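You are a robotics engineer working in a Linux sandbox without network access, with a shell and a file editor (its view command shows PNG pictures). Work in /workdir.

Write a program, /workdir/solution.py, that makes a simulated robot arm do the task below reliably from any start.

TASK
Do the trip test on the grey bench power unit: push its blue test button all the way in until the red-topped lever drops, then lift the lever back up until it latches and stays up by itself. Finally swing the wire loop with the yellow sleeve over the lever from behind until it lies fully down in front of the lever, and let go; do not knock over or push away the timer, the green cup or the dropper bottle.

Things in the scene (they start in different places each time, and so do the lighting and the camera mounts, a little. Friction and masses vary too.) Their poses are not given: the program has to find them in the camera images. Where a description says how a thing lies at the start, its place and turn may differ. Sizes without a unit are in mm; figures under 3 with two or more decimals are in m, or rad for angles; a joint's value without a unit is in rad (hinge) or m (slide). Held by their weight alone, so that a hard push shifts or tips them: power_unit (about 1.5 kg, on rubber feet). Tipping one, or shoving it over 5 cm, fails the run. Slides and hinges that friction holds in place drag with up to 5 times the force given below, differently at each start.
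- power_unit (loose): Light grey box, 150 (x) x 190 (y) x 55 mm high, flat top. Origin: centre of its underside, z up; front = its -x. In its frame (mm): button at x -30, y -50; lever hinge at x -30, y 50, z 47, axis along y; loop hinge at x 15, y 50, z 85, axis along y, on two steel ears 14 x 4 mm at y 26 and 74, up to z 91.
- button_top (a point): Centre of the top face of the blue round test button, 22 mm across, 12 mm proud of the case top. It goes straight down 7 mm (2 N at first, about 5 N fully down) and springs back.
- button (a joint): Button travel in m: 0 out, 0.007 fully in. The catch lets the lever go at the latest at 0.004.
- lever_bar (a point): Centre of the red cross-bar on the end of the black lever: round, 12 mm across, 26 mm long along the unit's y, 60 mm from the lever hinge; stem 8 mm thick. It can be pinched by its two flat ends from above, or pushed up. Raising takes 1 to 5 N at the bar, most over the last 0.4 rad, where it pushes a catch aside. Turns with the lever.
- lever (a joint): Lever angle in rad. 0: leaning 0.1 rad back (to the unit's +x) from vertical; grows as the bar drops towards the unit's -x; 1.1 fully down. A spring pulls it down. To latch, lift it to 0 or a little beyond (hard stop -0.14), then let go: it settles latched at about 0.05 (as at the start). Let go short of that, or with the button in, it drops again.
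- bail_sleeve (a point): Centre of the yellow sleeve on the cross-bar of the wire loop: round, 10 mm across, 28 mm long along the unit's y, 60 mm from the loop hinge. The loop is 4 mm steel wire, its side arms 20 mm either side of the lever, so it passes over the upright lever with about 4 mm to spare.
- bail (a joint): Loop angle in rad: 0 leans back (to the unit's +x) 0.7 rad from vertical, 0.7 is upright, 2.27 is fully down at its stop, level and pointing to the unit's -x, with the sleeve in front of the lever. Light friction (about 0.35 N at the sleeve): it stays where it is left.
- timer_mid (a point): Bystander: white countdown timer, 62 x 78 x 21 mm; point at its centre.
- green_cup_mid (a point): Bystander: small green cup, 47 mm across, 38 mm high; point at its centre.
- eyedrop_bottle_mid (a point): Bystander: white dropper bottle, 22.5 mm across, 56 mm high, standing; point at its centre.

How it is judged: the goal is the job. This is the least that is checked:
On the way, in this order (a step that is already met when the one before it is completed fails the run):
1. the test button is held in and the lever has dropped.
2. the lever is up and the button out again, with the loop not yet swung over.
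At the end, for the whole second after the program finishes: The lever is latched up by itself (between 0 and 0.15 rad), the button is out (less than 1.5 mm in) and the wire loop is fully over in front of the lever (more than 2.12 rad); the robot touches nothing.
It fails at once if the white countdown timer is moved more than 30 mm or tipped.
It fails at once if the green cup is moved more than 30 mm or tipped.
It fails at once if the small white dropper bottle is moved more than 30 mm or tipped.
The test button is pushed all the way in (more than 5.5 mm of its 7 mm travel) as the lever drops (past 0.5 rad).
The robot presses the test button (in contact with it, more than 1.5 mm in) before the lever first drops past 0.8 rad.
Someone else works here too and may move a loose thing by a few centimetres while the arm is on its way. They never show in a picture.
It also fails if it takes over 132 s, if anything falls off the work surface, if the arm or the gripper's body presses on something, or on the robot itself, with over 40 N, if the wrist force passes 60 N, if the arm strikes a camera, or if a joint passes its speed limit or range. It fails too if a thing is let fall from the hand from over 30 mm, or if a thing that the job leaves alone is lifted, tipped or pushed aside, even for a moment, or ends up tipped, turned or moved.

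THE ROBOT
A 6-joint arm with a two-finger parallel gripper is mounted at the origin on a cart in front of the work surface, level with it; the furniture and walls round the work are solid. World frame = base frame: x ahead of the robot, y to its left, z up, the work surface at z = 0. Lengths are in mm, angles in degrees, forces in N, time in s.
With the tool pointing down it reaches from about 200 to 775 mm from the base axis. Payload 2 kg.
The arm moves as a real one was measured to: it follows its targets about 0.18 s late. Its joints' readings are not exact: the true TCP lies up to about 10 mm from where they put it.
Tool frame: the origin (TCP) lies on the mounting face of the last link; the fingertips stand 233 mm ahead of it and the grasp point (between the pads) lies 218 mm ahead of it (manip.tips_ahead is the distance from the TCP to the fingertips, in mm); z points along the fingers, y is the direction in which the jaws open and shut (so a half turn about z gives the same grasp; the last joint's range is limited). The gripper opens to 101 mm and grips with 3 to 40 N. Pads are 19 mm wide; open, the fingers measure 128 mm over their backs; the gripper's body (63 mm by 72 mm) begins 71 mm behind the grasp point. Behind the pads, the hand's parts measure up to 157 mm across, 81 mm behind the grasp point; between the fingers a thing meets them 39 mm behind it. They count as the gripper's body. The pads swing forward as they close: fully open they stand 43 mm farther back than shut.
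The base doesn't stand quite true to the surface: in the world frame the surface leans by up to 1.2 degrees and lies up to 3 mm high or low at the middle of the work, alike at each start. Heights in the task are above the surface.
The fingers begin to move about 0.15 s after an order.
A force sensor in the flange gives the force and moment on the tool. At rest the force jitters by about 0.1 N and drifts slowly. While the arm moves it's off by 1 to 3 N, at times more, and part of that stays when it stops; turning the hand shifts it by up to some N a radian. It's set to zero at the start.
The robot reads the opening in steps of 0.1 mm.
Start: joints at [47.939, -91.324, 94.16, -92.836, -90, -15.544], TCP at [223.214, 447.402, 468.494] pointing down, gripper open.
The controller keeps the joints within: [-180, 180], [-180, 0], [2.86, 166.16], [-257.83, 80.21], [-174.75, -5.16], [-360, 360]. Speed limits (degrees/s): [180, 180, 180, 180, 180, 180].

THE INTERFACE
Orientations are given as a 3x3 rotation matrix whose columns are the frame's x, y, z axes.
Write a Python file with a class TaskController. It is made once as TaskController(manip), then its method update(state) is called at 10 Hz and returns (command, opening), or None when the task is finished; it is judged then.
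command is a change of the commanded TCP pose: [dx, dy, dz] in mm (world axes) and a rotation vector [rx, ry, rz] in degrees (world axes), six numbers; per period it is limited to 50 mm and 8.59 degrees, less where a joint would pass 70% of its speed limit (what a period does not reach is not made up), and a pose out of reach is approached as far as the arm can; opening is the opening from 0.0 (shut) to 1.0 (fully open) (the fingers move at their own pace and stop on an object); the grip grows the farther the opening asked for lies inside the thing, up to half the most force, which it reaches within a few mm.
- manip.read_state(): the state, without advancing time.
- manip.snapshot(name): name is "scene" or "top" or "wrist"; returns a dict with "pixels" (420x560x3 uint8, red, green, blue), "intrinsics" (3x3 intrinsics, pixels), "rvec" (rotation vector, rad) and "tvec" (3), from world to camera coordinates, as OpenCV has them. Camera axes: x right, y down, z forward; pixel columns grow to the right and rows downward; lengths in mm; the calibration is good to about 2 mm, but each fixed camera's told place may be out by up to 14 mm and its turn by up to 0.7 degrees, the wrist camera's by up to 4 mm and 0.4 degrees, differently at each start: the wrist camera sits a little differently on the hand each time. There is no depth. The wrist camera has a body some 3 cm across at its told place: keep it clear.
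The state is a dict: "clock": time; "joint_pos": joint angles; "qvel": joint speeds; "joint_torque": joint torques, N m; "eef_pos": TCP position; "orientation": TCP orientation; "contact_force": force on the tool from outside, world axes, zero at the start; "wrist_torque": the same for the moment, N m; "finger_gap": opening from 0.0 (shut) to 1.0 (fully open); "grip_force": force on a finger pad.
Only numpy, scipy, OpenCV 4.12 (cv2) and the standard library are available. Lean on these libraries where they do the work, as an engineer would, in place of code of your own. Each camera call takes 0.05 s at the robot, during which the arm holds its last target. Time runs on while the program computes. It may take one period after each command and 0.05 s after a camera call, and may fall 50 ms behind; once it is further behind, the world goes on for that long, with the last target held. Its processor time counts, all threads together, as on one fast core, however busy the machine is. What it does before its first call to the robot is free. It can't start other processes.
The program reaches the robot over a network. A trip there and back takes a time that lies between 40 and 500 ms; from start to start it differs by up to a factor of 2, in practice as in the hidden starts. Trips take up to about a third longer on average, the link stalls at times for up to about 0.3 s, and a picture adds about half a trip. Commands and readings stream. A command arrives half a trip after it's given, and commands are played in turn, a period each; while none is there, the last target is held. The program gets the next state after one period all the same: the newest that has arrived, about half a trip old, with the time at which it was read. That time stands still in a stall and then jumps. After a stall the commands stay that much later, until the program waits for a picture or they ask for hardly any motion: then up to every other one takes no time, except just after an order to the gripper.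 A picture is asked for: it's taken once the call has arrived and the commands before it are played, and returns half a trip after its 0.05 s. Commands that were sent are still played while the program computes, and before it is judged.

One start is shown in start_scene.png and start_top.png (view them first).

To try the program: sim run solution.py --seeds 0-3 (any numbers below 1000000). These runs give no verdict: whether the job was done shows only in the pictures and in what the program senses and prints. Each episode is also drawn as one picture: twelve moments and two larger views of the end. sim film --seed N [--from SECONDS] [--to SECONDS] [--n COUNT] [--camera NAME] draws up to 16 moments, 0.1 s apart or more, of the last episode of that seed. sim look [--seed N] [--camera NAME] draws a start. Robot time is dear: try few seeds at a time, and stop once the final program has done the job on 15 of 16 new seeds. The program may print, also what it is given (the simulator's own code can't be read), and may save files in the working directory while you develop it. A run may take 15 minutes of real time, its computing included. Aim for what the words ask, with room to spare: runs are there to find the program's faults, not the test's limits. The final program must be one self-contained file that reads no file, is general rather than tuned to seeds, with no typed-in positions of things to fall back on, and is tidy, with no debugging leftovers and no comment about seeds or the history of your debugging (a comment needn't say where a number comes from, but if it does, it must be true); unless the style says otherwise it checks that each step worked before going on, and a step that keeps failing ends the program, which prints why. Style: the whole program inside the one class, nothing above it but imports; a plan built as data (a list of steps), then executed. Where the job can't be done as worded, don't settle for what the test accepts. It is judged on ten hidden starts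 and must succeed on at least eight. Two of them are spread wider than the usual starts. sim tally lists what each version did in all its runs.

View /workdir/start_scene.png

View /workdir/start_top.png

```bash
cd /workdir; ls -la; sim --help; sim run --help; sim look --help; sim film --help; nproc; python3 -V
```

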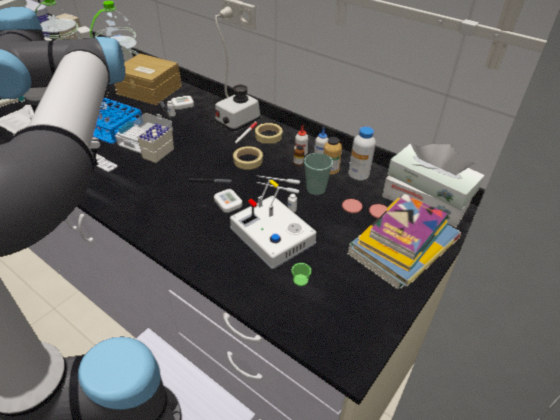

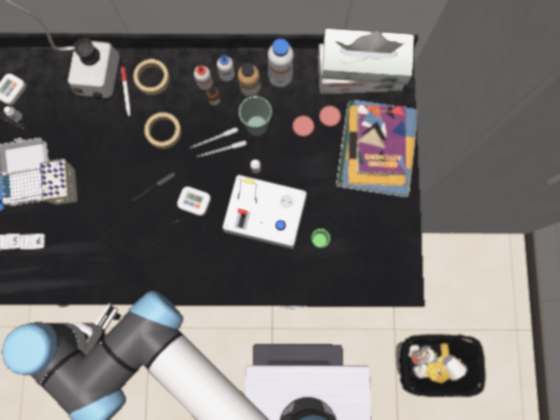

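```text
total 644
drwxr-xr-x  3 agent agent   4096 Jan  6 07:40 .
drwxr-xr-x 23 root  root    4096 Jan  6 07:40 ..
drwxr-xr-x  2 agent agent   4096 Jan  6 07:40 pics
-rw-r--r--  1 agent agent 388726 Jan  1  1970 start_scene.png
-rw-r--r--  1 agent agent 254076 Jan  1  1970 start_top.png
usage: sim [-h] {run,look,film,tally} ...

positional arguments:
  {run,look,film,tally}

options:
  -h, --help            show this help message and exit
usage: sim run [-h] [--seeds SEEDS] [--film] program

positional arguments:
  program

options:
  -h, --help     show this help message and exit
  --seeds SEEDS
  --film
usage: sim look [-h] [--seed SEED] [--camera CAMERA]

options:
  -h, --help       show this help message and exit
  --seed SEED
  --camera CAMERA
usage: sim film [-h] [--seed SEED] [--from START] [--to STOP] [--n N]
                [--camera CAMERA]

options:
  -h, --help       show this help message and exit
  --seed SEED
  --from START
  --to STOP
  --n N
  --camera CAMERA
4
Python 3.13.15
```

```bash
cd /workdir; for s in 0 1 2 3 4 5; do sim look --seed $s --camera top; done; sim look --seed 0 --camera wrist; ls pics
cat > probe.py <<'E'
import numpy as np, cv2, pickle, time
class TaskController:
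    def __init__(s,m):
        s.m=m; print(m.tips_ahead, dir(m)); s.n=0
    def update(s,st):
        print(st)
        d={k:s.m.snapshot(k) for k in('scene','top','wrist')}
        for k in d: print(k,{a:b for a,b in d[k].items() if a!='pixels'})
        print(s.m.read_state()['clock'])
        pickle.dump((st,d),open('probe.pkl','wb'))
        return None
E
sim run probe.py --seeds 0
```

```text
picture: /workdir/pics/look_1.png
picture: /workdir/pics/look_2.png
picture: /workdir/pics/look_3.png
picture: /workdir/pics/look_4.png
picture: /workdir/pics/look_5.png
picture: /workdir/pics/look_6.png
picture: /workdir/pics/look_7.png
look_1.png
look_2.png
look_3.png
look_4.png
look_5.png
look_6.png
look_7.png
seed 0: ran (2.98 s)
  peaks (forces smoothed over 0.04 s; joint_speed as a share of its limit): {'wrist_N': 0.02, 'joint_speed': 0.0}
  printed:
    233.5 ['PlanningError', '__class__', '__delattr__', '__dict__', '__dir__', '__doc__', '__eq__', '__format__', '__ge__', '__getattribute__', '__getstate__', '__gt__', '__hash__', '__init__', '__init_subclass__', '__le__', '__lt__', '__module__', '__ne__', '__new__', '__reduce__', '__reduce_ex__', '__repr__', '__setattr__', '__sizeof__', '__str__', '__subclasshook__', '__weakref__', 'read_state', 'snapshot', 'tips_ahead']
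    {'clock': 0.0, 'joint_pos': array([ 47.93937872, -91.32374297,  94.15988405, -92.83635155,
           -90.00021046, -15.54480335]), 'qvel': array([ 0.01296015, -0.01270394, -0.05399055,  0.01077318, -0.05353961,
           -0.01260641]), 'joint_torque': array([-9.98198898e-02, -2.15385805e+01, -2.24968722e+01, -2.39057387e+00,
           -1.76416269e-03,  1.71967589e-03]), 'eef_pos': array([223.21393112, 447.40170656, 468.49386732]), 'orientation': array([[ 4.46444865e-01,  8.94811143e-01,  5.18786207e-06],
           [ 8.94811143e-01, -4.46444865e-01,  2.66380587e-07],
           [ 2.55445470e-06,  4.52323254e-06, -1.00000000e+00]]), 'contact_force': array([0., 0., 0.]), 'wrist_torque': array([-4.81820628e-05, -6.77937016e-04,  4.10091151e-04]), 'grip_force': 0.0, 'finger_gap': 0.9992460317460317}
    scene {'intrinsics': array([[460.18024458,   0.        , 277.12880175],
           [  0.        , 460.18024458, 208.68377005],
           [  0.        ,   0.        ,   1.        ]]), 'rvec': array([ 2.09974959, -1.07555869,  0.43242568]), 'tvec': array([-249.75130651,  401.51610573,  904.63098528])}
    top {'intrinsics': array([[528.4982366 ,   0.        , 277.96535684],
           [  0.        , 528.4982366 , 216.98908037],
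           [  0.        ,   0.        ,   1.        ]]), 'rvec': array([ 2.10565562, -2.1252843 ,  0.2276403 ]), 'tvec': array([ 107.76928009,  564.43705358, 1310.53087416])}
    wrist {'intrinsics': array([[381.52097324,   0.        , 278.01695754],
           [  0.        , 381.52097324, 209.62214142],
           [  0.        ,   0.        ,   1.        ]]), 'rvec': array([-2.68245922,  0.63374409,  0.12500233]), 'tvec': array([  3.09744232, 385.40928277, 600.75902909])}
    1.5167
1 run
```

```bash
cd /workdir; python3 -c "
import cv2,numpy as np,pickle
from scipy.spatial.transform import Rotation as R
I=[cv2.imread(f'pics/look_{i}.png') for i in range(1,8)]
print([i.shape for i in I])
cv2.imwrite('m.png',np.vstack([np.hstack(I[:3]),np.hstack(I[3:6])]))
st,d=pickle.load(open('probe.pkl','rb'))
for k in d:
  Rm=R.from_rotvec(d[k]['rvec']).as_matrix(); c=-Rm.T@d[k]['tvec']; print(k,c)
print(st['orientation'].T@(c-st['eef_pos']), st['orientation'].T@Rm.T)
"
```

View /workdir/m.png

View /workdir/pics/look_7.png

```text
[(420, 560, 3), (420, 560, 3), (420, 560, 3), (420, 560, 3), (420, 560, 3), (420, 560, 3), (420, 560, 3)]
scene [-149.21444831 -454.06280317  901.94796801]
top [ 283.92609294  113.74285183 1397.90669027]
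wrist [259.1306175  525.67289924 407.40722442]
[86.07259959 -2.80539716 61.08685008] [[-1.05206261e-03 -9.23793222e-01 -3.82890293e-01]
 [ 9.99999122e-01 -1.28042754e-03  3.41582420e-04]
 [-8.05814799e-04 -3.82889597e-01  9.23793758e-01]]
```

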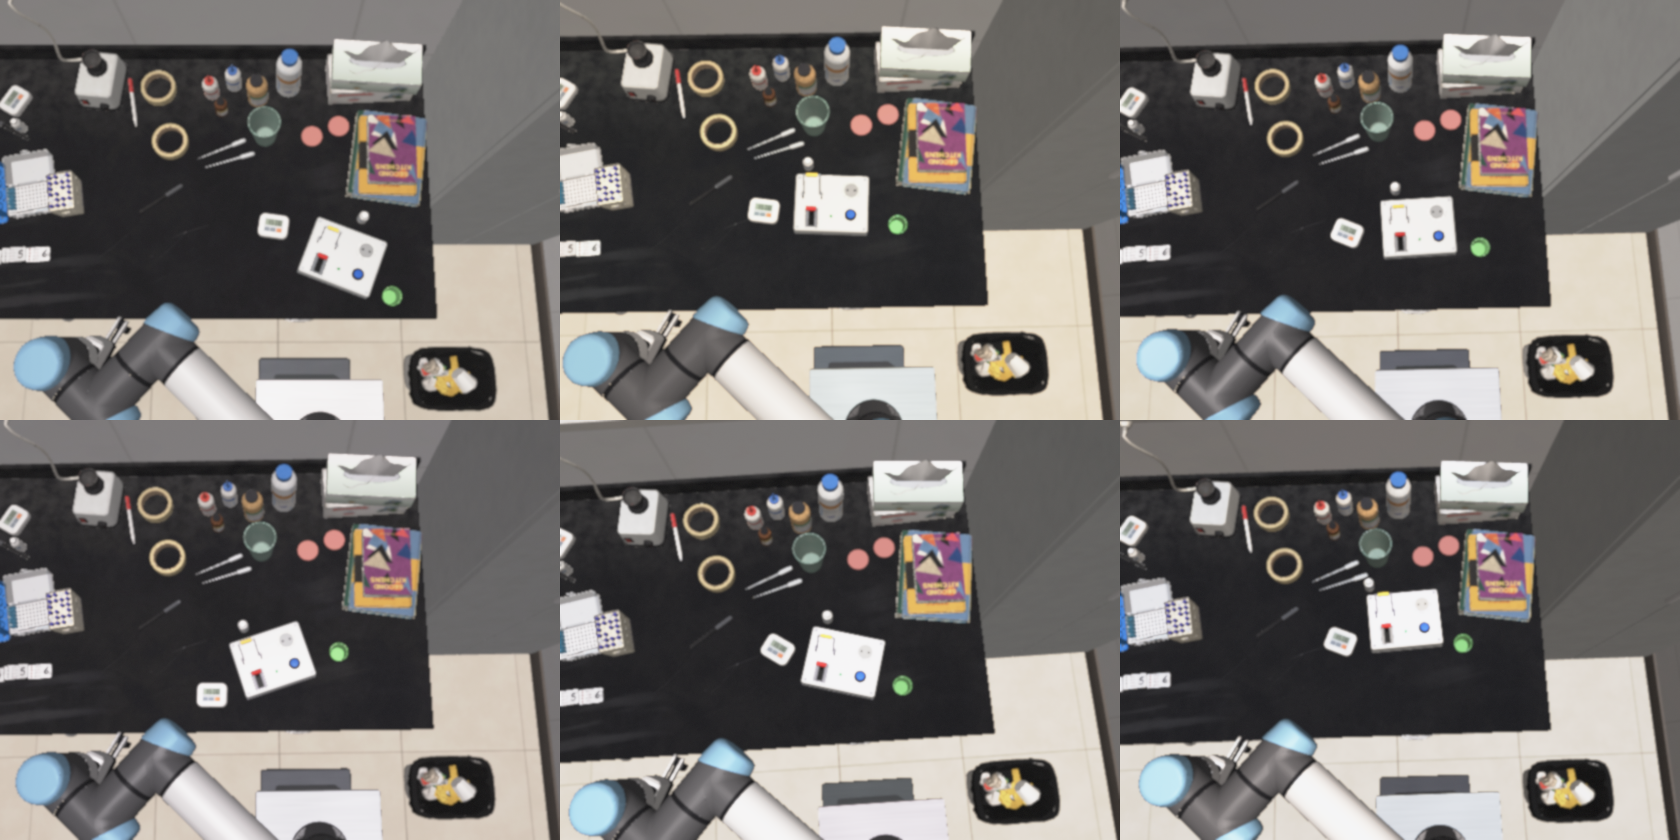

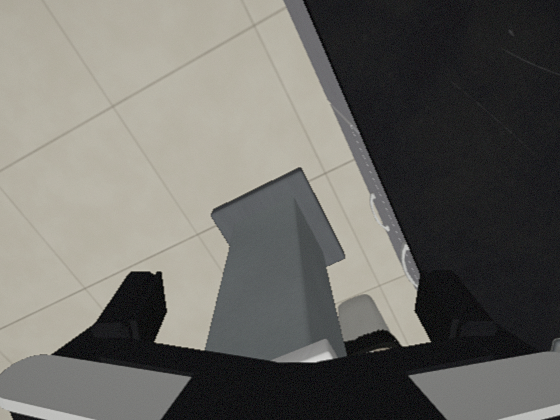

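```bash
cd /workdir; cat > probe.py <<'E'
import numpy as np, cv2, pickle, time
from scipy.spatial.transform import Rotation as R
class TaskController:
    def __init__(s,m):
        s.m=m; s.g=s.run(); s.log=[]; s.pics=[]; s.op=1.
    def update(s,st):
        s.st=st
        if not s.log: s.p=st['eef_pos'].copy(); s.R=st['orientation'].copy()
        s.log.append((st,s.p.copy()))
        return next(s.g,None)
    def step(s,p,Rm):
        c=np.r_[p-s.p,R.from_matrix(Rm@s.R.T).as_rotvec(degrees=True)]; s.p=p; s.R=Rm
        return c,s.op
    def move(s,tip,yaw,v=150,wait=8):
        Rm=R.from_euler('z',yaw).as_matrix()@np.diag([1,-1,-1.]); p=tip+np.array([0,0,233.5])
        p0,R0=s.p,s.R; rv=R.from_matrix(Rm@R0.T).as_rotvec()
        n=int(max(np.linalg.norm(p-p0)/v,np.linalg.norm(rv)/.7)*15)+2
        for i in range(1,n+1):
            t=i/n;t=t*t*(3-2*t)
            yield s.step(p0+(p-p0)*t,R.from_rotvec(rv*t).as_matrix()@R0)
        for i in range(wait): yield s.step(s.p,s.R)
    def snap(s,n='wrist'):
        d=s.m.snapshot(n); d['st']=s.m.read_state(); d['name']=n; s.pics.append(d); return d
    def bp(s,d,uv,z):
        Rm=R.from_rotvec(d['rvec']).as_matrix(); c=-Rm.T@d['tvec']
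        r=Rm.T@np.linalg.solve(d['intrinsics'],np.r_[uv,1]); return c+r*(z-c[2])/r[2]
    def find(s,d):
        im=d['pixels'].astype(int); r,g,b=im.transpose(2,0,1)
        def blobs(m,z):
            n,l,stt,c=cv2.connectedComponentsWithStats(m.astype(np.uint8))
            return [s.bp(d,c[i],z) for i in range(1,n) if stt[i,4]>=8]
        best=None
        Rm=R.from_rotvec(d['rvec']).as_matrix()
        for B in blobs((b-r>60)&(b-g>30),67):
            for Q in blobs((r-g>70)&(r-b>70),107):
                v=(Q-B)[:2]
                if abs(np.linalg.norm(v)-100)>18: continue
                yaw=np.arctan2(v[1],v[0])-np.arctan2(100,3); Z=R.from_euler('z',yaw).as_matrix()
                o=B-Z@[-30,-50,67]
                G=np.array([[x,y,55] for x in np.linspace(-60,60,7) for y in np.linspace(-80,80,9)])@Z.T+o
                u=(G@Rm.T+d['tvec'])@d['intrinsics'].T; u=(u[:,:2]/u[:,2:]).round().astype(int).clip(0,[559,419])
                sc=(im[u[:,1],u[:,0]].min(1)>130).mean()
                if best is None or sc>best[0]: best=sc,o,yaw,Z
        print(best[:3]); return best[1:]
    def run(s):
        o,yaw,Z=s.find(s.snap('top'))
        yield from s.move(o+Z@[-10,0,190],yaw,250)
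        o,yaw,Z=s.find(s.snap())
        yield from s.move(o+Z@[-10,0,160],yaw)
        o,yaw,Z=s.find(s.snap())
        s.op=0
        yield from s.move(o+Z@[-10,0,160],yaw,wait=15)
        s.snap()
        yield from s.move(o+Z@[-30,-50,160],yaw)
        s.snap()
        yield from s.move(o+Z@[-30,-50,80],yaw)
        s.snap()
        for i in range(10): yield s.step(s.p,s.R)
        f0=s.st['contact_force'][2]; k=len(s.log)
        for i in range(110):
            yield s.step(s.p-[0,0,.3],s.R)
            if s.st['contact_force'][2]-f0>9: break
        for i in range(10): yield s.step(s.p,s.R)
        for st,p in s.log[k::2]: print(round(st['clock'],2),(p[2]-233.5).round(2),(st['eef_pos'][2]-233.5).round(2),st['contact_force'].round(2))
        s.snap()
        yield from s.move(o+Z@[-30,-50,160],yaw)
        s.op=1
        yield from s.move(o+Z@[-10,0,160],yaw,wait=12)
        s.snap()
        pickle.dump((s.log,s.pics),open('probe_%d.pkl'%(o[0]),'wb'))
E
sim run probe.py --seeds 0; ls . pics
```

```text
seed 0: ran (27.05 s)
  peaks (forces smoothed over 0.04 s; joint_speed as a share of its limit): {'wrist_N': 47.53, 'joint_speed': 0.2}
  printed:
    (np.float64(0.9206349206349206), array([462.48581362, -61.68716999,   0.        ]), np.float64(-0.38514609337784433))
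    (np.float64(0.8412698412698413), array([454.63503677, -60.2939242 ,   0.        ]), np.float64(-0.3336224874120044))
    (np.float64(0.8571428571428571), array([454.40325905, -60.55421856,   0.        ]), np.float64(-0.3308352824622729))
    15.12 79.7 80.0 [ 3.5  -5.25  0.42]
    15.3 79.1 80.0 [ 3.74 -5.32  0.28]
    15.52 78.5 79.98 [ 3.36 -5.59  0.44]
    15.75 77.9 79.48 [ 4.19 -5.41  0.12]
    15.88 77.3 79.13 [ 3.84 -5.22  0.51]
    16.13 76.7 78.35 [ 3.72 -5.02  0.29]
    16.34 76.1 77.72 [ 3.9  -5.22  0.29]
    16.52 75.5 77.2 [ 3.73 -4.75  0.61]
    16.68 74.9 76.7 [ 3.6  -4.76  0.07]
    16.93 74.3 76.05 [ 3.34 -4.71  2.67]
    17.12 73.7 75.55 [ 3.09 -4.67  3.11]
    17.35 73.1 74.89 [ 2.99 -4.78  2.99]
    17.49 72.5 74.47 [ 3.04 -5.11  2.56]
    17.73 71.9 73.75 [ 2.46 -4.84  2.53]
    17.94 71.3 73.07 [ 3.5  -4.93  1.34]
    18.13 70.7 72.57 [ 2.78 -4.85  3.73]
    18.33 70.1 71.99 [ 3.04 -5.31  3.75]
    18.54 69.5 71.37 [ 2.78 -5.08  4.35]
    18.73 68.9 70.82 [ 2.68 -4.71  4.53]
    18.91 68.3 70.31 [ 2.89 -5.12  4.51]
    19.15 67.7 69.61 [ 2.92 -5.18  4.84]
    19.33 67.1 69.06 [ 2.17 -4.95  4.47]
    19.54 66.5 68.71 [-1.55 -3.23 15.4 ]
    19.73 66.5 68.48 [-5.45 -0.95 25.64]
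    19.94 66.5 68.23 [-9.99  1.29 36.22]
    20.15 66.5 68.08 [-12.55   2.43  43.19]
    20.35 66.5 68.06 [-13.11   2.92  43.81]
    20.55 66.5 68.06 [-13.32   2.83  43.78]
seed 0 drawn, picture: /workdir/pics/film_2_0.png
1 run
.:
m.png
pics
probe.pkl
probe.py
probe_454.pkl
start_scene.png
start_top.png

pics:
film_2_0.png
look_1.png
look_2.png
look_3.png
look_4.png
look_5.png
look_6.png
look_7.png
```

```bash
cd /workdir; python3 -c "
import cv2,numpy as np,pickle
L,P=pickle.load(open('probe_454.pkl','rb'))
I=[p['pixels'][...,::-1] for p in P[1:]]
print(len(I))
I+= [I[0]*0]*(9-len(I))
cv2.imwrite('m.png',np.vstack([np.hstack(I[:3]),np.hstack(I[3:6]),np.hstack(I[6:9])]))
cv2.imwrite('a.png',cv2.resize(I[2],None,fx=3,fy=3,interpolation=cv2.INTER_CUBIC))
for st,p in L[::4]: print(round(st['clock'],2),p.round(1),(st['eef_pos']-p).round(2),st['contact_force'].round(1),round(st['finger_gap'],3),round(st['grip_force'],1))
"; sim film --seed 0 --from 17.2 --to 18.7 --n 16 --camera wrist
```

View /workdir/m.png

View /workdir/a.png

View /workdir/pics/film_2_0.png

```text
7
0.0 [223.2 447.4 468.5] [0. 0. 0.] [0. 0. 0.] 0.999 0.0
0.79 [231.5 429.1 466.9] [-8.32 18.28  1.63] [ 0.1  0.2 -0. ] 0.999 0.0
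1.16 [253.8 380.3 462.5] [-26.59  58.51   5.19] [ 0.   0.6 -0.1] 0.999 0.0
1.59 [285.8 309.9 456.3] [-38.97  86.29   7.77] [0.  1.5 0.5] 0.999 0.0
1.95 [323.5 227.1 448.9] [-50.4  112.04  10.12] [ 2.9  0.3 -0.7] 0.999 0.0
2.38 [362.7 141.  441.2] [-51.25 114.52  10.29] [ 1.  -1.1 -0. ] 0.999 0.0
2.77 [399.3  60.4 434. ] [-52.71 117.65  10.51] [ 4.  -0.8 -1.9] 0.999 0.0
3.15 [429.3  -5.4 428.2] [-47.2  105.67   9.4 ] [ 4.  -2.6 -0.7] 0.999 0.0
3.58 [448.4 -47.4 424.4] [-31.02  69.42   6.22] [ 3.9 -4.2 -0.1] 0.999 0.0
3.94 [453.2 -57.9 423.5] [-13.85  31.04   2.79] [ 3.3 -4.  -1.3] 0.999 0.0
4.4 [453.2 -57.9 423.5] [-0.78  1.74  0.14] [ 3.1 -5.  -0.3] 0.999 0.0
5.37 [452.4 -57.8 420.4] [ 0.84 -0.1   3.12] [ 4.  -5.1 -0. ] 0.999 0.0
5.78 [445.2 -57.  393.5] [ 7.83 -0.9  29.24] [ 3.9 -5.6  0.5] 0.999 0.0
6.17 [445.2 -57.  393.5] [ 1.82 -0.22  6.56] [ 3.7 -5.4  1. ] 0.999 0.0
6.58 [445.2 -57.  393.5] [ 0.03 -0.    0.1 ] [ 4.3 -5.1  0.5] 0.999 0.0
7.57 [444.9 -57.3 393.5] [ 0.24  0.28 -0.  ] [ 4.2 -5.   0.5] 0.999 0.0
7.92 [444.9 -57.3 393.5] [ 0.02  0.03 -0.  ] [ 4.3 -4.7  0.5] 0.736 0.0
8.38 [444.9 -57.3 393.5] [ 0. -0. -0.] [ 4.6 -4.8 -0.2] 0.089 0.0
8.78 [444.9 -57.3 393.5] [-0.  0. -0.] [ 4.8 -4.9  0.2] -0.0 0.0
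9.78 [431.1 -73.4 393.5] [13.83 16.06 -0.  ] [ 4.3 -5.   0.2] -0.0 0.0
10.18 [409.8 -98.1 393.5] [ 2.746e+01  3.176e+01 -1.000e-02] [ 4.5 -4.1 -0.1] -0.0 0.0
10.58 [409.8 -98.1 393.5] [4.87 5.5  0.05] [ 4.1 -5.2  0.4] -0.0 0.0
10.97 [409.8 -98.1 393.5] [0.09 0.1  0.01] [ 4.3 -5.   0.1] -0.0 0.0
12.03 [409.8 -98.1 365.3] [ 0.   -0.   28.13] [ 4.3 -5.  -0.1] -0.0 0.0
12.43 [409.8 -98.1 321.8] [ 0.11 -0.06 56.86] [ 3.6 -4.7  0.8] -0.0 0.0
12.78 [409.8 -98.1 313.5] [ 0.19 -0.11 27.55] [ 3.4 -4.8  0.5] -0.0 0.0
13.22 [409.8 -98.1 313.5] [ 0.01 -0.01  1.  ] [ 3.9 -5.3  0.4] -0.0 0.0
14.2 [409.8 -98.1 313.5] [-0. -0.  0.] [ 3.8 -5.2  0.3] -0.0 0.0
14.62 [409.8 -98.1 313.5] [-0. -0.  0.] [ 3.7 -5.3  0.5] -0.0 0.0
15.04 [409.8 -98.1 313.5] [-0. -0.  0.] [ 3.4 -5.3  0.2] -0.0 0.0
15.45 [409.8 -98.1 312.3] [-0.  -0.   1.2] [ 3.8 -5.2  0.4] -0.0 0.0
15.82 [409.8 -98.1 311.1] [-0.   -0.    1.69] [ 3.9 -5.3  0.5] -0.0 0.0
16.24 [409.8 -98.1 309.9] [ 0.   -0.    1.63] [ 3.8 -5.2  0.4] -0.0 0.0
16.6 [409.8 -98.1 308.7] [-0.   -0.    1.75] [ 3.9 -5.1  0.5] -0.0 0.0
17.0 [409.8 -98.1 307.5] [0.   0.   1.88] [ 3.1 -4.8  2.8] 0.0 1.2
17.43 [409.8 -98.1 306.3] [-0.   -0.    1.86] [ 2.9 -4.9  2.9] 0.0 1.4
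17.81 [409.8 -98.1 305.1] [ 0.01 -0.    1.91] [ 3.  -4.8  2.1] 0.0 1.1
18.22 [409.8 -98.1 303.9] [ 0.01 -0.02  1.93] [ 2.8 -5.2  3.6] 0.0 1.7
18.63 [409.8 -98.1 302.7] [ 0.01 -0.02  1.9 ] [ 2.8 -5.1  3.8] 0.0 2.0
19.03 [409.8 -98.1 301.5] [ 0.01 -0.02  1.95] [ 2.6 -5.2  4.5] 0.0 2.2
19.4 [409.8 -98.1 300.3] [ 0.01 -0.03  2.1 ] [ 1.2 -4.9  7.7] 0.0 3.9
19.84 [409.8 -98.1 300. ] [-0.03  0.03  1.85] [-7.7  0.3 30.9] 0.001 15.3
20.25 [409.8 -98.1 300. ] [-0.07  0.08  1.57] [-13.1   2.9  43.7] 0.001 21.5
21.25 [409.8 -98.1 302.2] [-0.08  0.09 -0.62] [-13.2   2.8  43.7] 0.001 21.7
21.66 [409.8 -98.1 340.4] [ -0.09   0.09 -38.31] [-5.  -0.9 20.6] 0.001 10.3
22.03 [409.8 -98.1 385.4] [  0.11  -0.07 -60.86] [ 3.6 -4.7 -0.2] -0.0 0.0
22.45 [409.8 -98.1 393.5] [  0.21  -0.12 -22.36] [ 4.  -4.5 -0.3] -0.0 0.0
22.83 [409.8 -98.1 393.5] [ 0.03 -0.02 -2.08] [ 4.5 -4.4 -0.3] -0.0 0.0
23.25 [416.8 -90.  393.5] [-6.97 -8.09 -0.03] [ 4.1 -5.2 -0.4] -0.0 0.0
23.63 [443.  -59.6 393.5] [-3.132e+01 -3.640e+01 -3.000e-02] [ 3.8 -5.8 -0.5] 0.081 0.0
24.05 [444.9 -57.3 393.5] [ -9.63 -11.41   0.05] [ 3.3 -4.5 -0.6] 0.606 0.0
24.42 [444.9 -57.3 393.5] [-0.31 -0.37 -0.01] [ 3.8 -5.7  0.3] 0.989 0.0
24.79 [444.9 -57.3 393.5] [-0.01 -0.01 -0.01] [ 3.5 -5.8  0.1] 0.999 0.0
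picture: /workdir/pics/part_0_0.png
```

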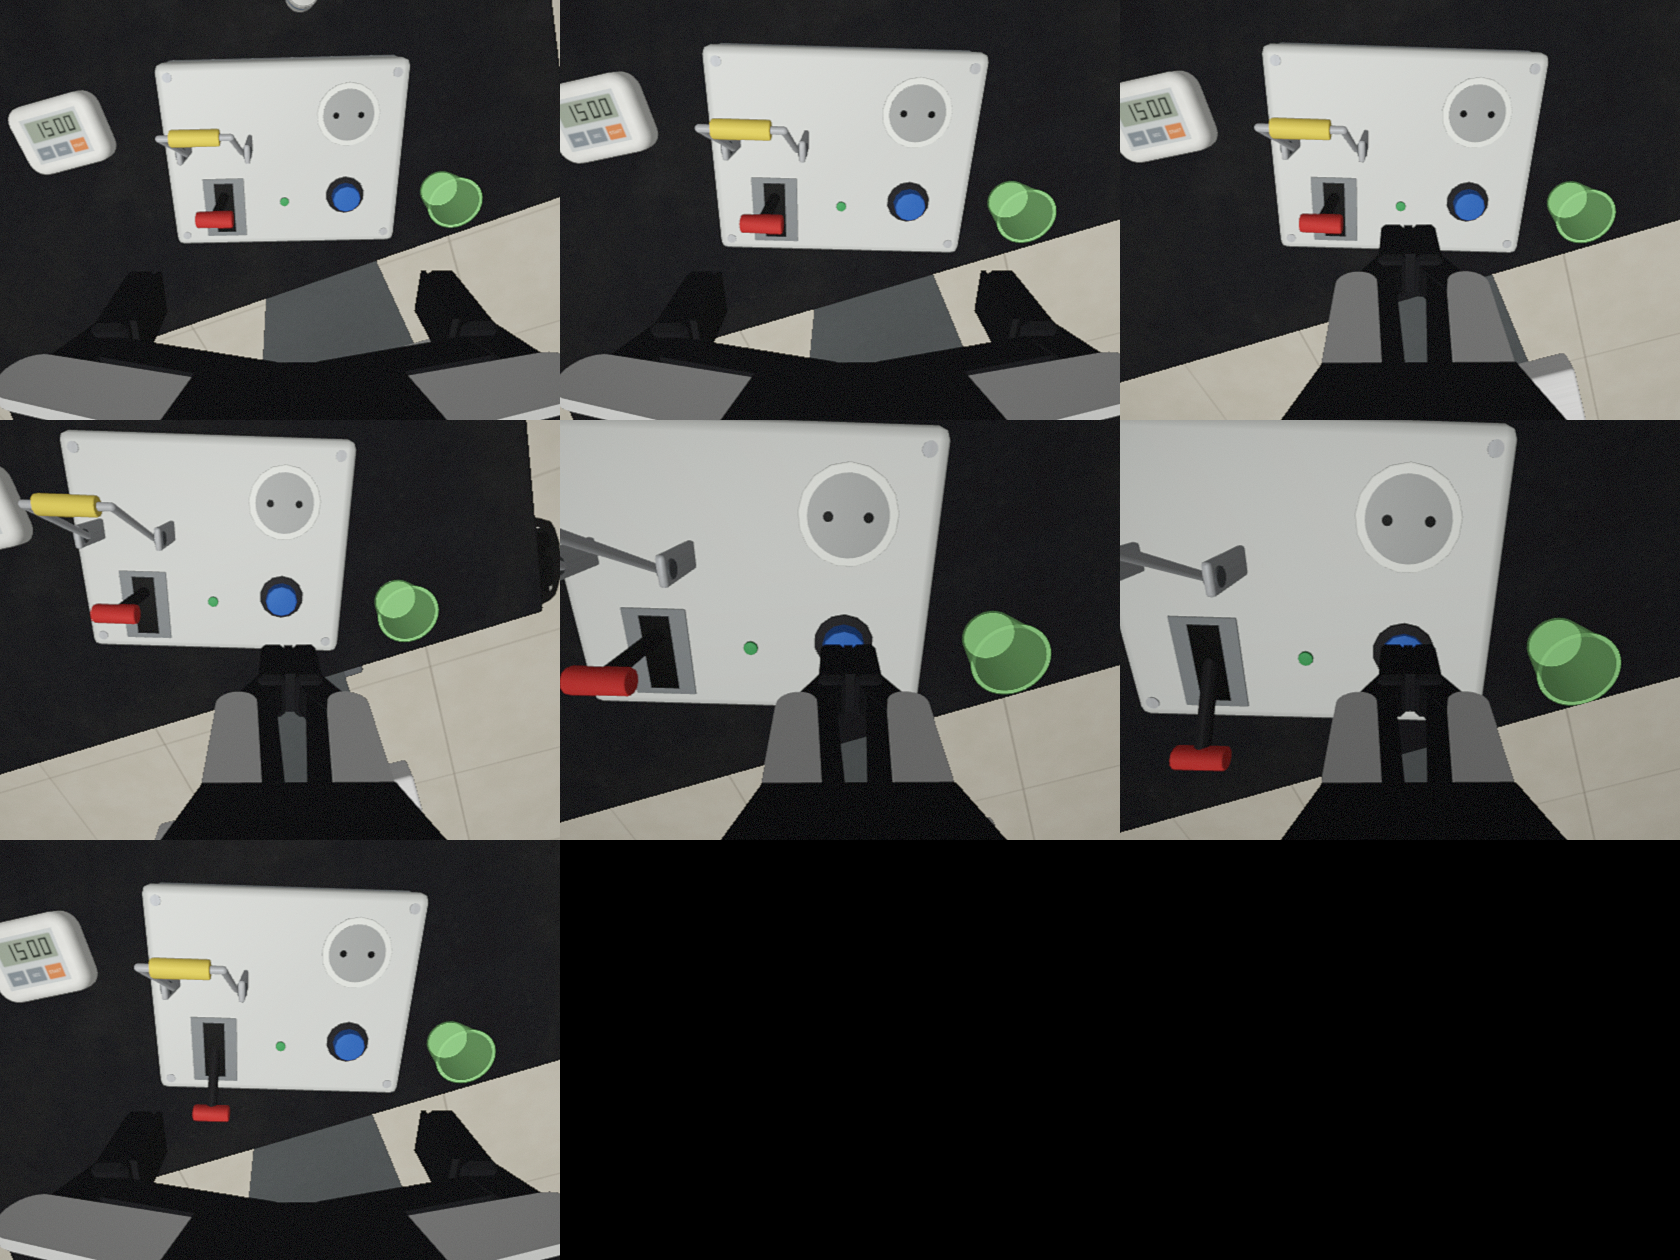

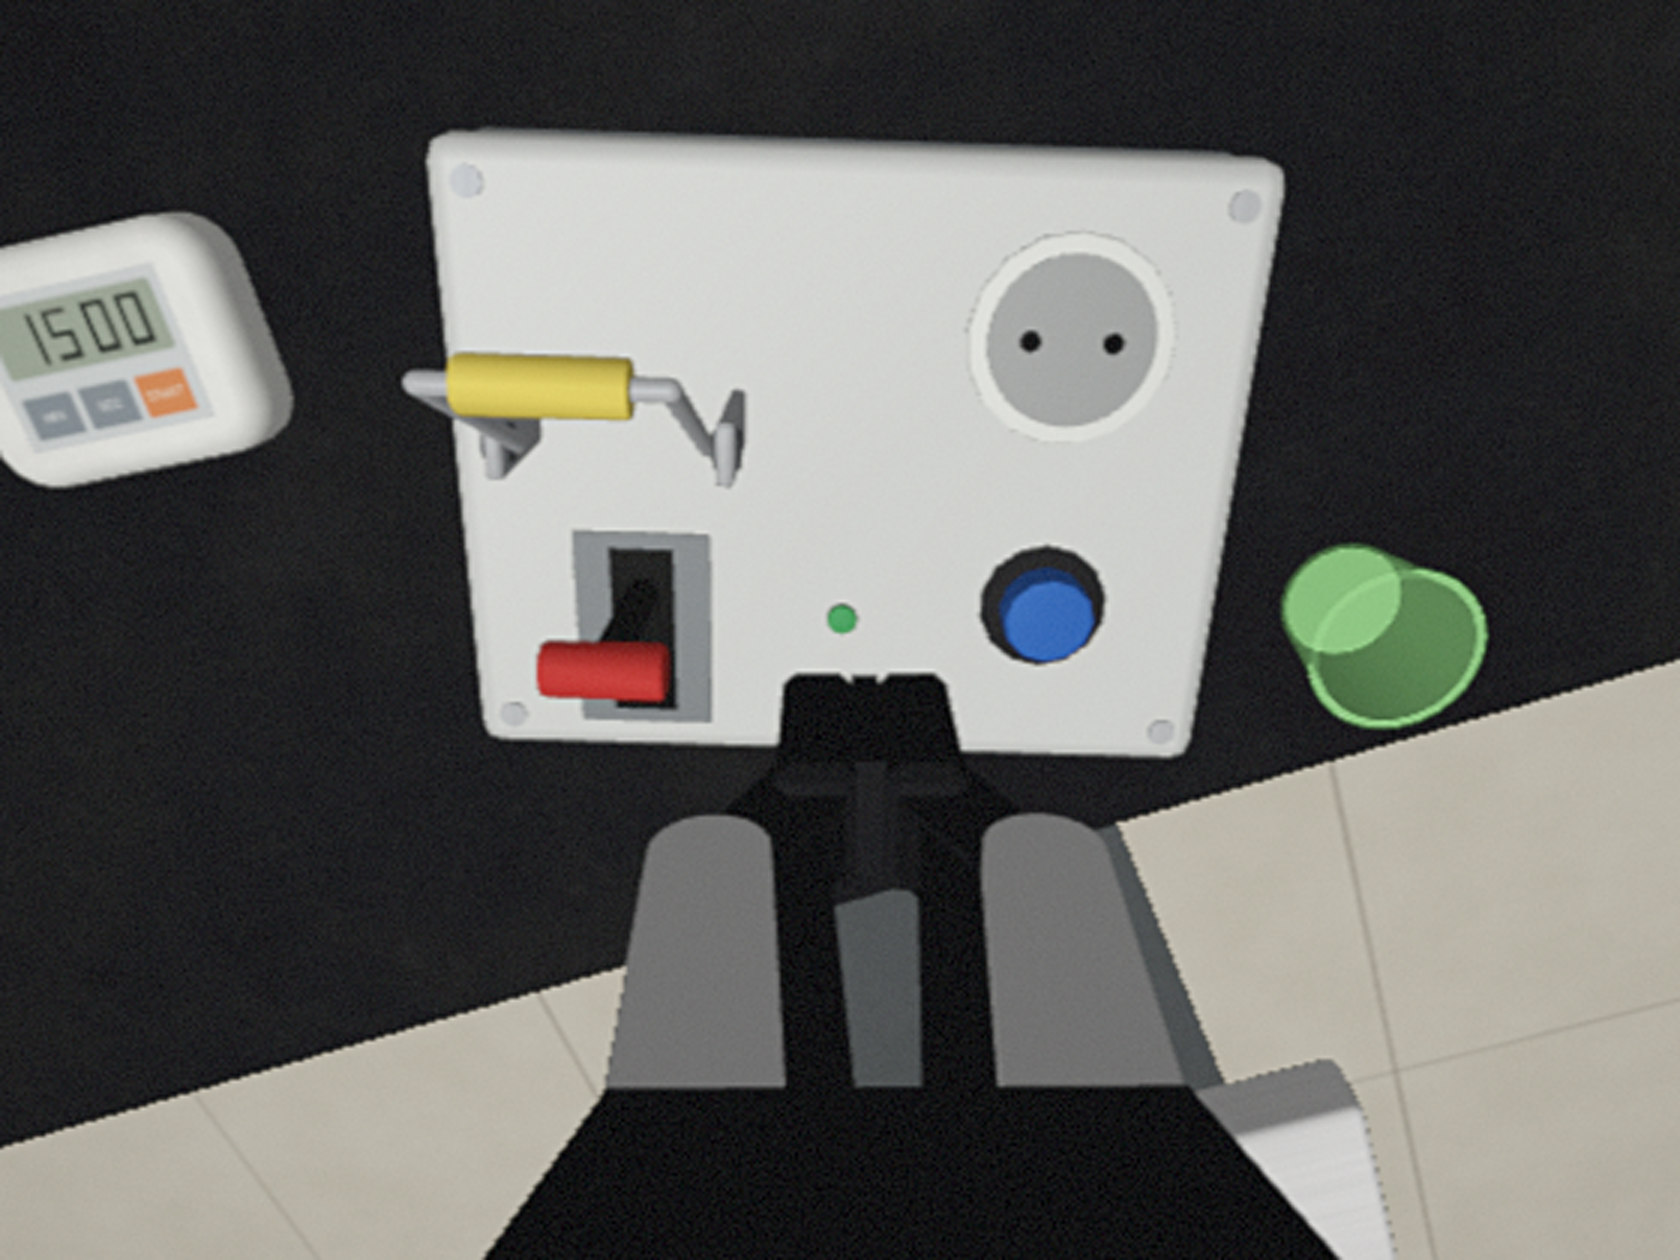

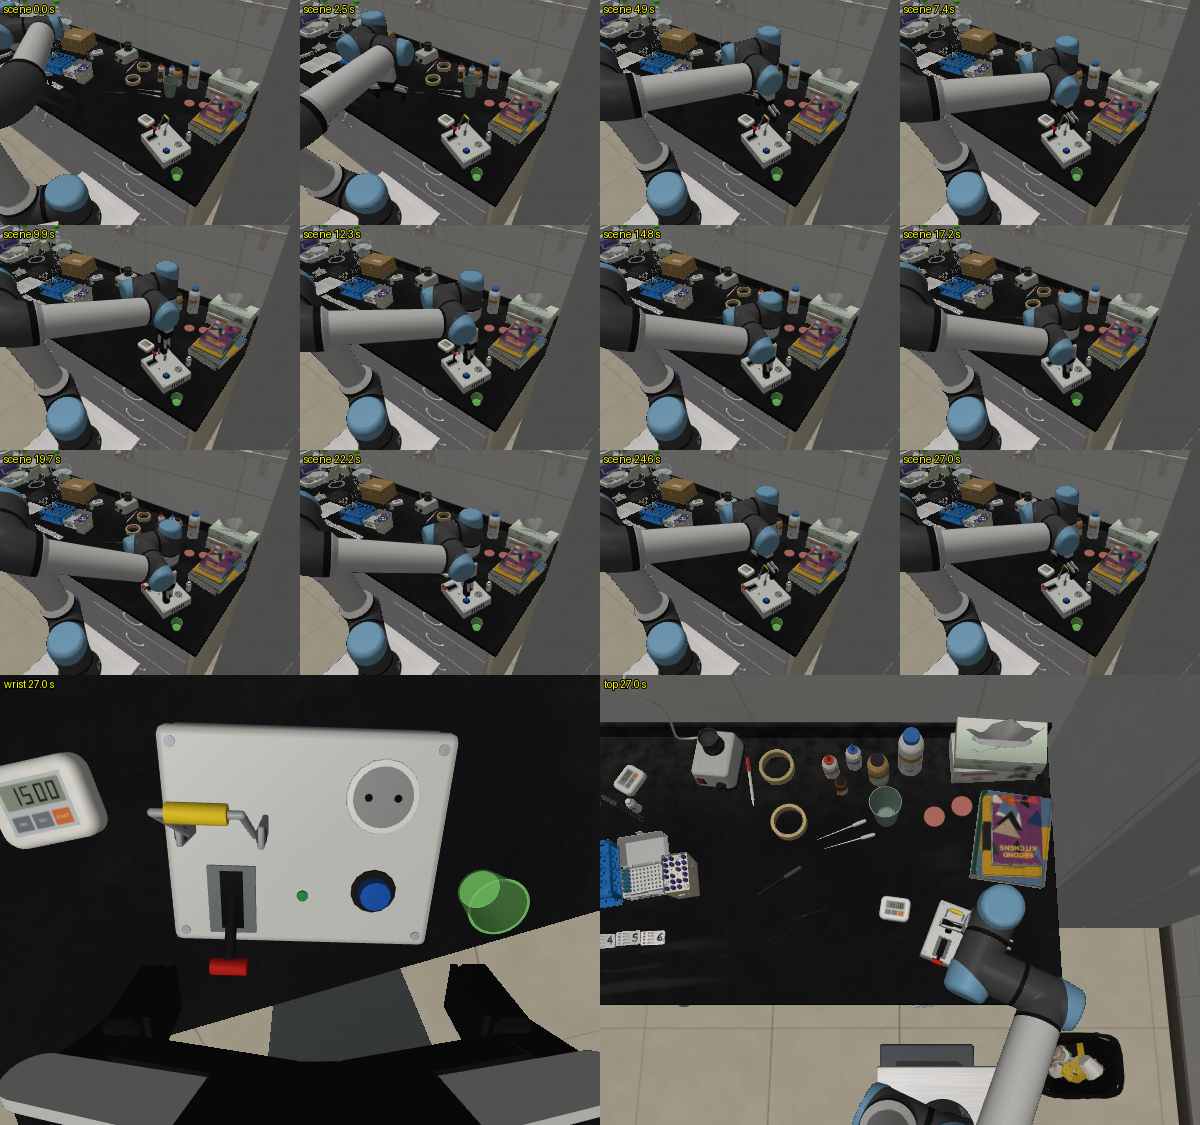

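View /workdir/pics/part_0_0.png

```bash
cd /workdir; python3 -c "
import cv2,numpy as np,pickle
from scipy.spatial.transform import Rotation as R
L,P=pickle.load(open('probe_454.pkl','rb'))
for d in P[1:]:
  st=d['st'];Rm=R.from_rotvec(d['rvec']).as_matrix(); c=-Rm.T@d['tvec']
  print(st['clock'],st['orientation'].T@(c-st['eef_pos']), R.from_matrix(st['orientation'].T@Rm.T).as_euler('zyx',degrees=True))
for st,p in L:
  if 16.4<st['clock']<19.7: print(round(st['clock'],2),round(p[2]-233.5,2),round(st['eef_pos'][2]-233.5,2),st['contact_force'].round(2),round(st['grip_force'],2))
cv2.imwrite('a.png',np.hstack([cv2.resize((255*(P[i]['pixels'][170:330,200:380,::-1]/255)**.6).astype(np.uint8),None,fx=5,fy=5,interpolation=cv2.INTER_CUBIC) for i in (3,5)]))
"
```

View /workdir/a.png

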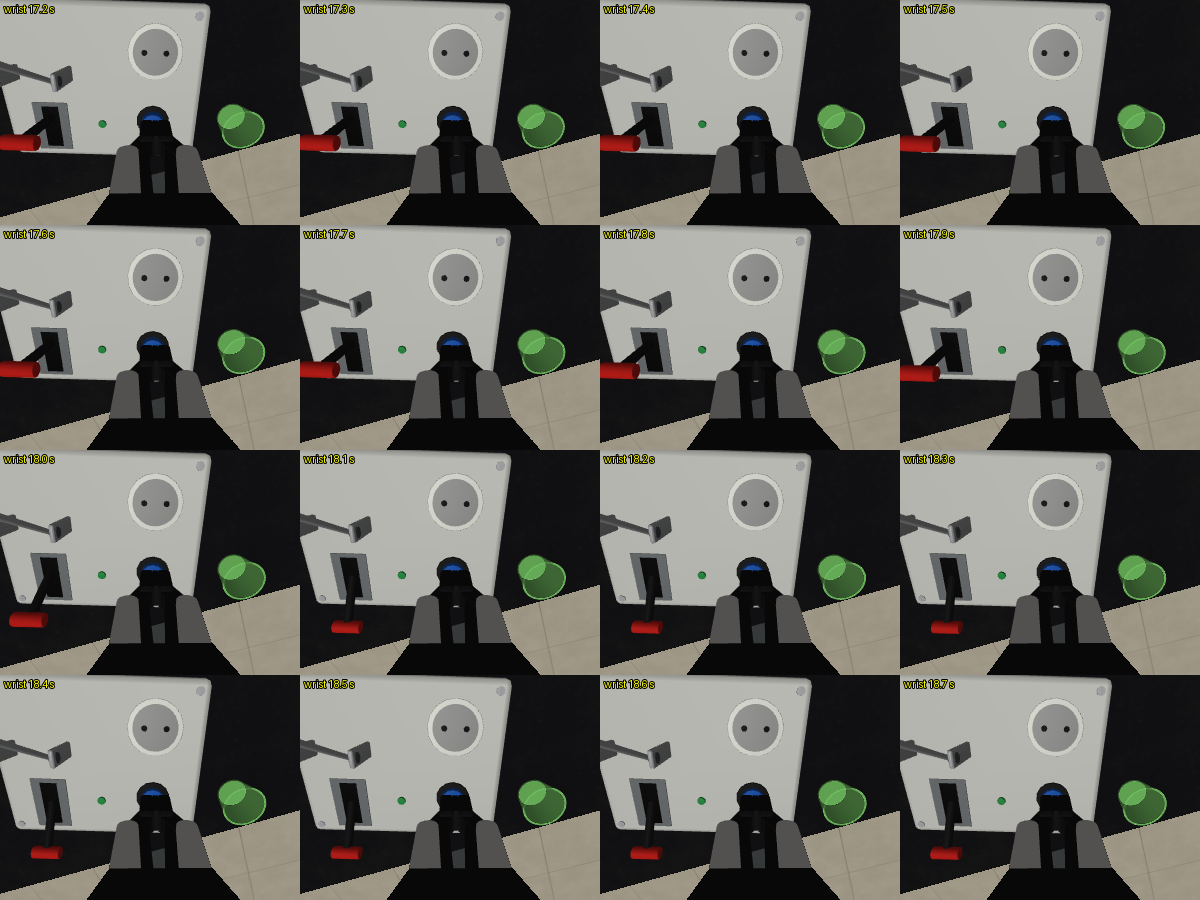

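```text
5.275 [86.07191458 -2.80451954 61.08507505] [ 9.00646699e+01 -2.25123472e+01 -2.12085620e-02]
7.15 [86.07402045 -2.80863358 61.08960664] [ 9.00645936e+01 -2.25130387e+01 -2.12104043e-02]
9.4417 [86.0738292  -2.80679843 61.07820458] [ 9.00649451e+01 -2.25116349e+01 -2.12073457e-02]
11.6 [86.07443882 -2.80999231 61.08716077] [ 9.00642655e+01 -2.25129595e+01 -2.13144657e-02]
14.0417 [86.07327103 -2.80718593 61.08749622] [ 9.00649522e+01 -2.25130146e+01 -2.10349744e-02]
21.1167 [86.07079269 -2.8041046  61.09084231] [ 9.00648434e+01 -2.25135636e+01 -2.12891988e-02]
25.5833 [86.07175803 -2.80679386 61.08133257] [ 9.00649563e+01 -2.25123327e+01 -2.11179683e-02]
16.52 75.5 77.2 [ 3.73 -4.75  0.61] 0.0
16.6 75.2 76.95 [ 3.9  -5.11  0.52] 0.0
16.68 74.9 76.7 [ 3.6  -4.76  0.07] 0.0
16.82 74.6 76.28 [ 4.04 -4.95  0.29] 0.0
16.93 74.3 76.05 [ 3.34 -4.71  2.67] 1.22
17.0 74.0 75.88 [ 3.08 -4.82  2.79] 1.23
17.12 73.7 75.55 [ 3.09 -4.67  3.11] 1.25
17.24 73.4 75.21 [ 3.03 -4.64  3.34] 1.44
17.35 73.1 74.89 [ 2.99 -4.78  2.99] 1.48
17.43 72.8 74.66 [ 2.88 -4.95  2.92] 1.4
17.49 72.5 74.47 [ 3.04 -5.11  2.56] 1.24
17.65 72.2 73.97 [ 3.07 -5.2   1.83] 1.11
17.73 71.9 73.75 [ 2.46 -4.84  2.53] 1.38
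17.81 71.6 73.51 [ 2.97 -4.81  2.1 ] 1.11
17.94 71.3 73.07 [ 3.5  -4.93  1.34] 0.6
18.04 71.0 72.82 [ 2.71 -4.81  3.6 ] 1.59
18.13 70.7 72.57 [ 2.78 -4.85  3.73] 1.65
18.22 70.4 72.33 [ 2.81 -5.17  3.59] 1.7
18.33 70.1 71.99 [ 3.04 -5.31  3.75] 1.77
18.38 69.8 71.86 [ 2.71 -4.88  3.99] 1.8
18.54 69.5 71.37 [ 2.78 -5.08  4.35] 1.9
18.63 69.2 71.1 [ 2.82 -5.11  3.81] 1.96
18.73 68.9 70.82 [ 2.68 -4.71  4.53] 2.02
18.8 68.6 70.63 [ 2.53 -4.84  4.05] 2.06
18.91 68.3 70.31 [ 2.89 -5.12  4.51] 2.12
19.03 68.0 69.95 [ 2.59 -5.23  4.48] 2.2
19.15 67.7 69.61 [ 2.92 -5.18  4.84] 2.27
19.24 67.4 69.34 [ 2.27 -4.71  5.03] 2.33
19.33 67.1 69.06 [ 2.17 -4.95  4.47] 2.39
19.4 66.8 68.9 [ 1.19 -4.87  7.71] 3.86
19.54 66.5 68.71 [-1.55 -3.23 15.4 ] 7.52
19.63 66.5 68.6 [-3.23 -1.73 20.06] 9.88
```

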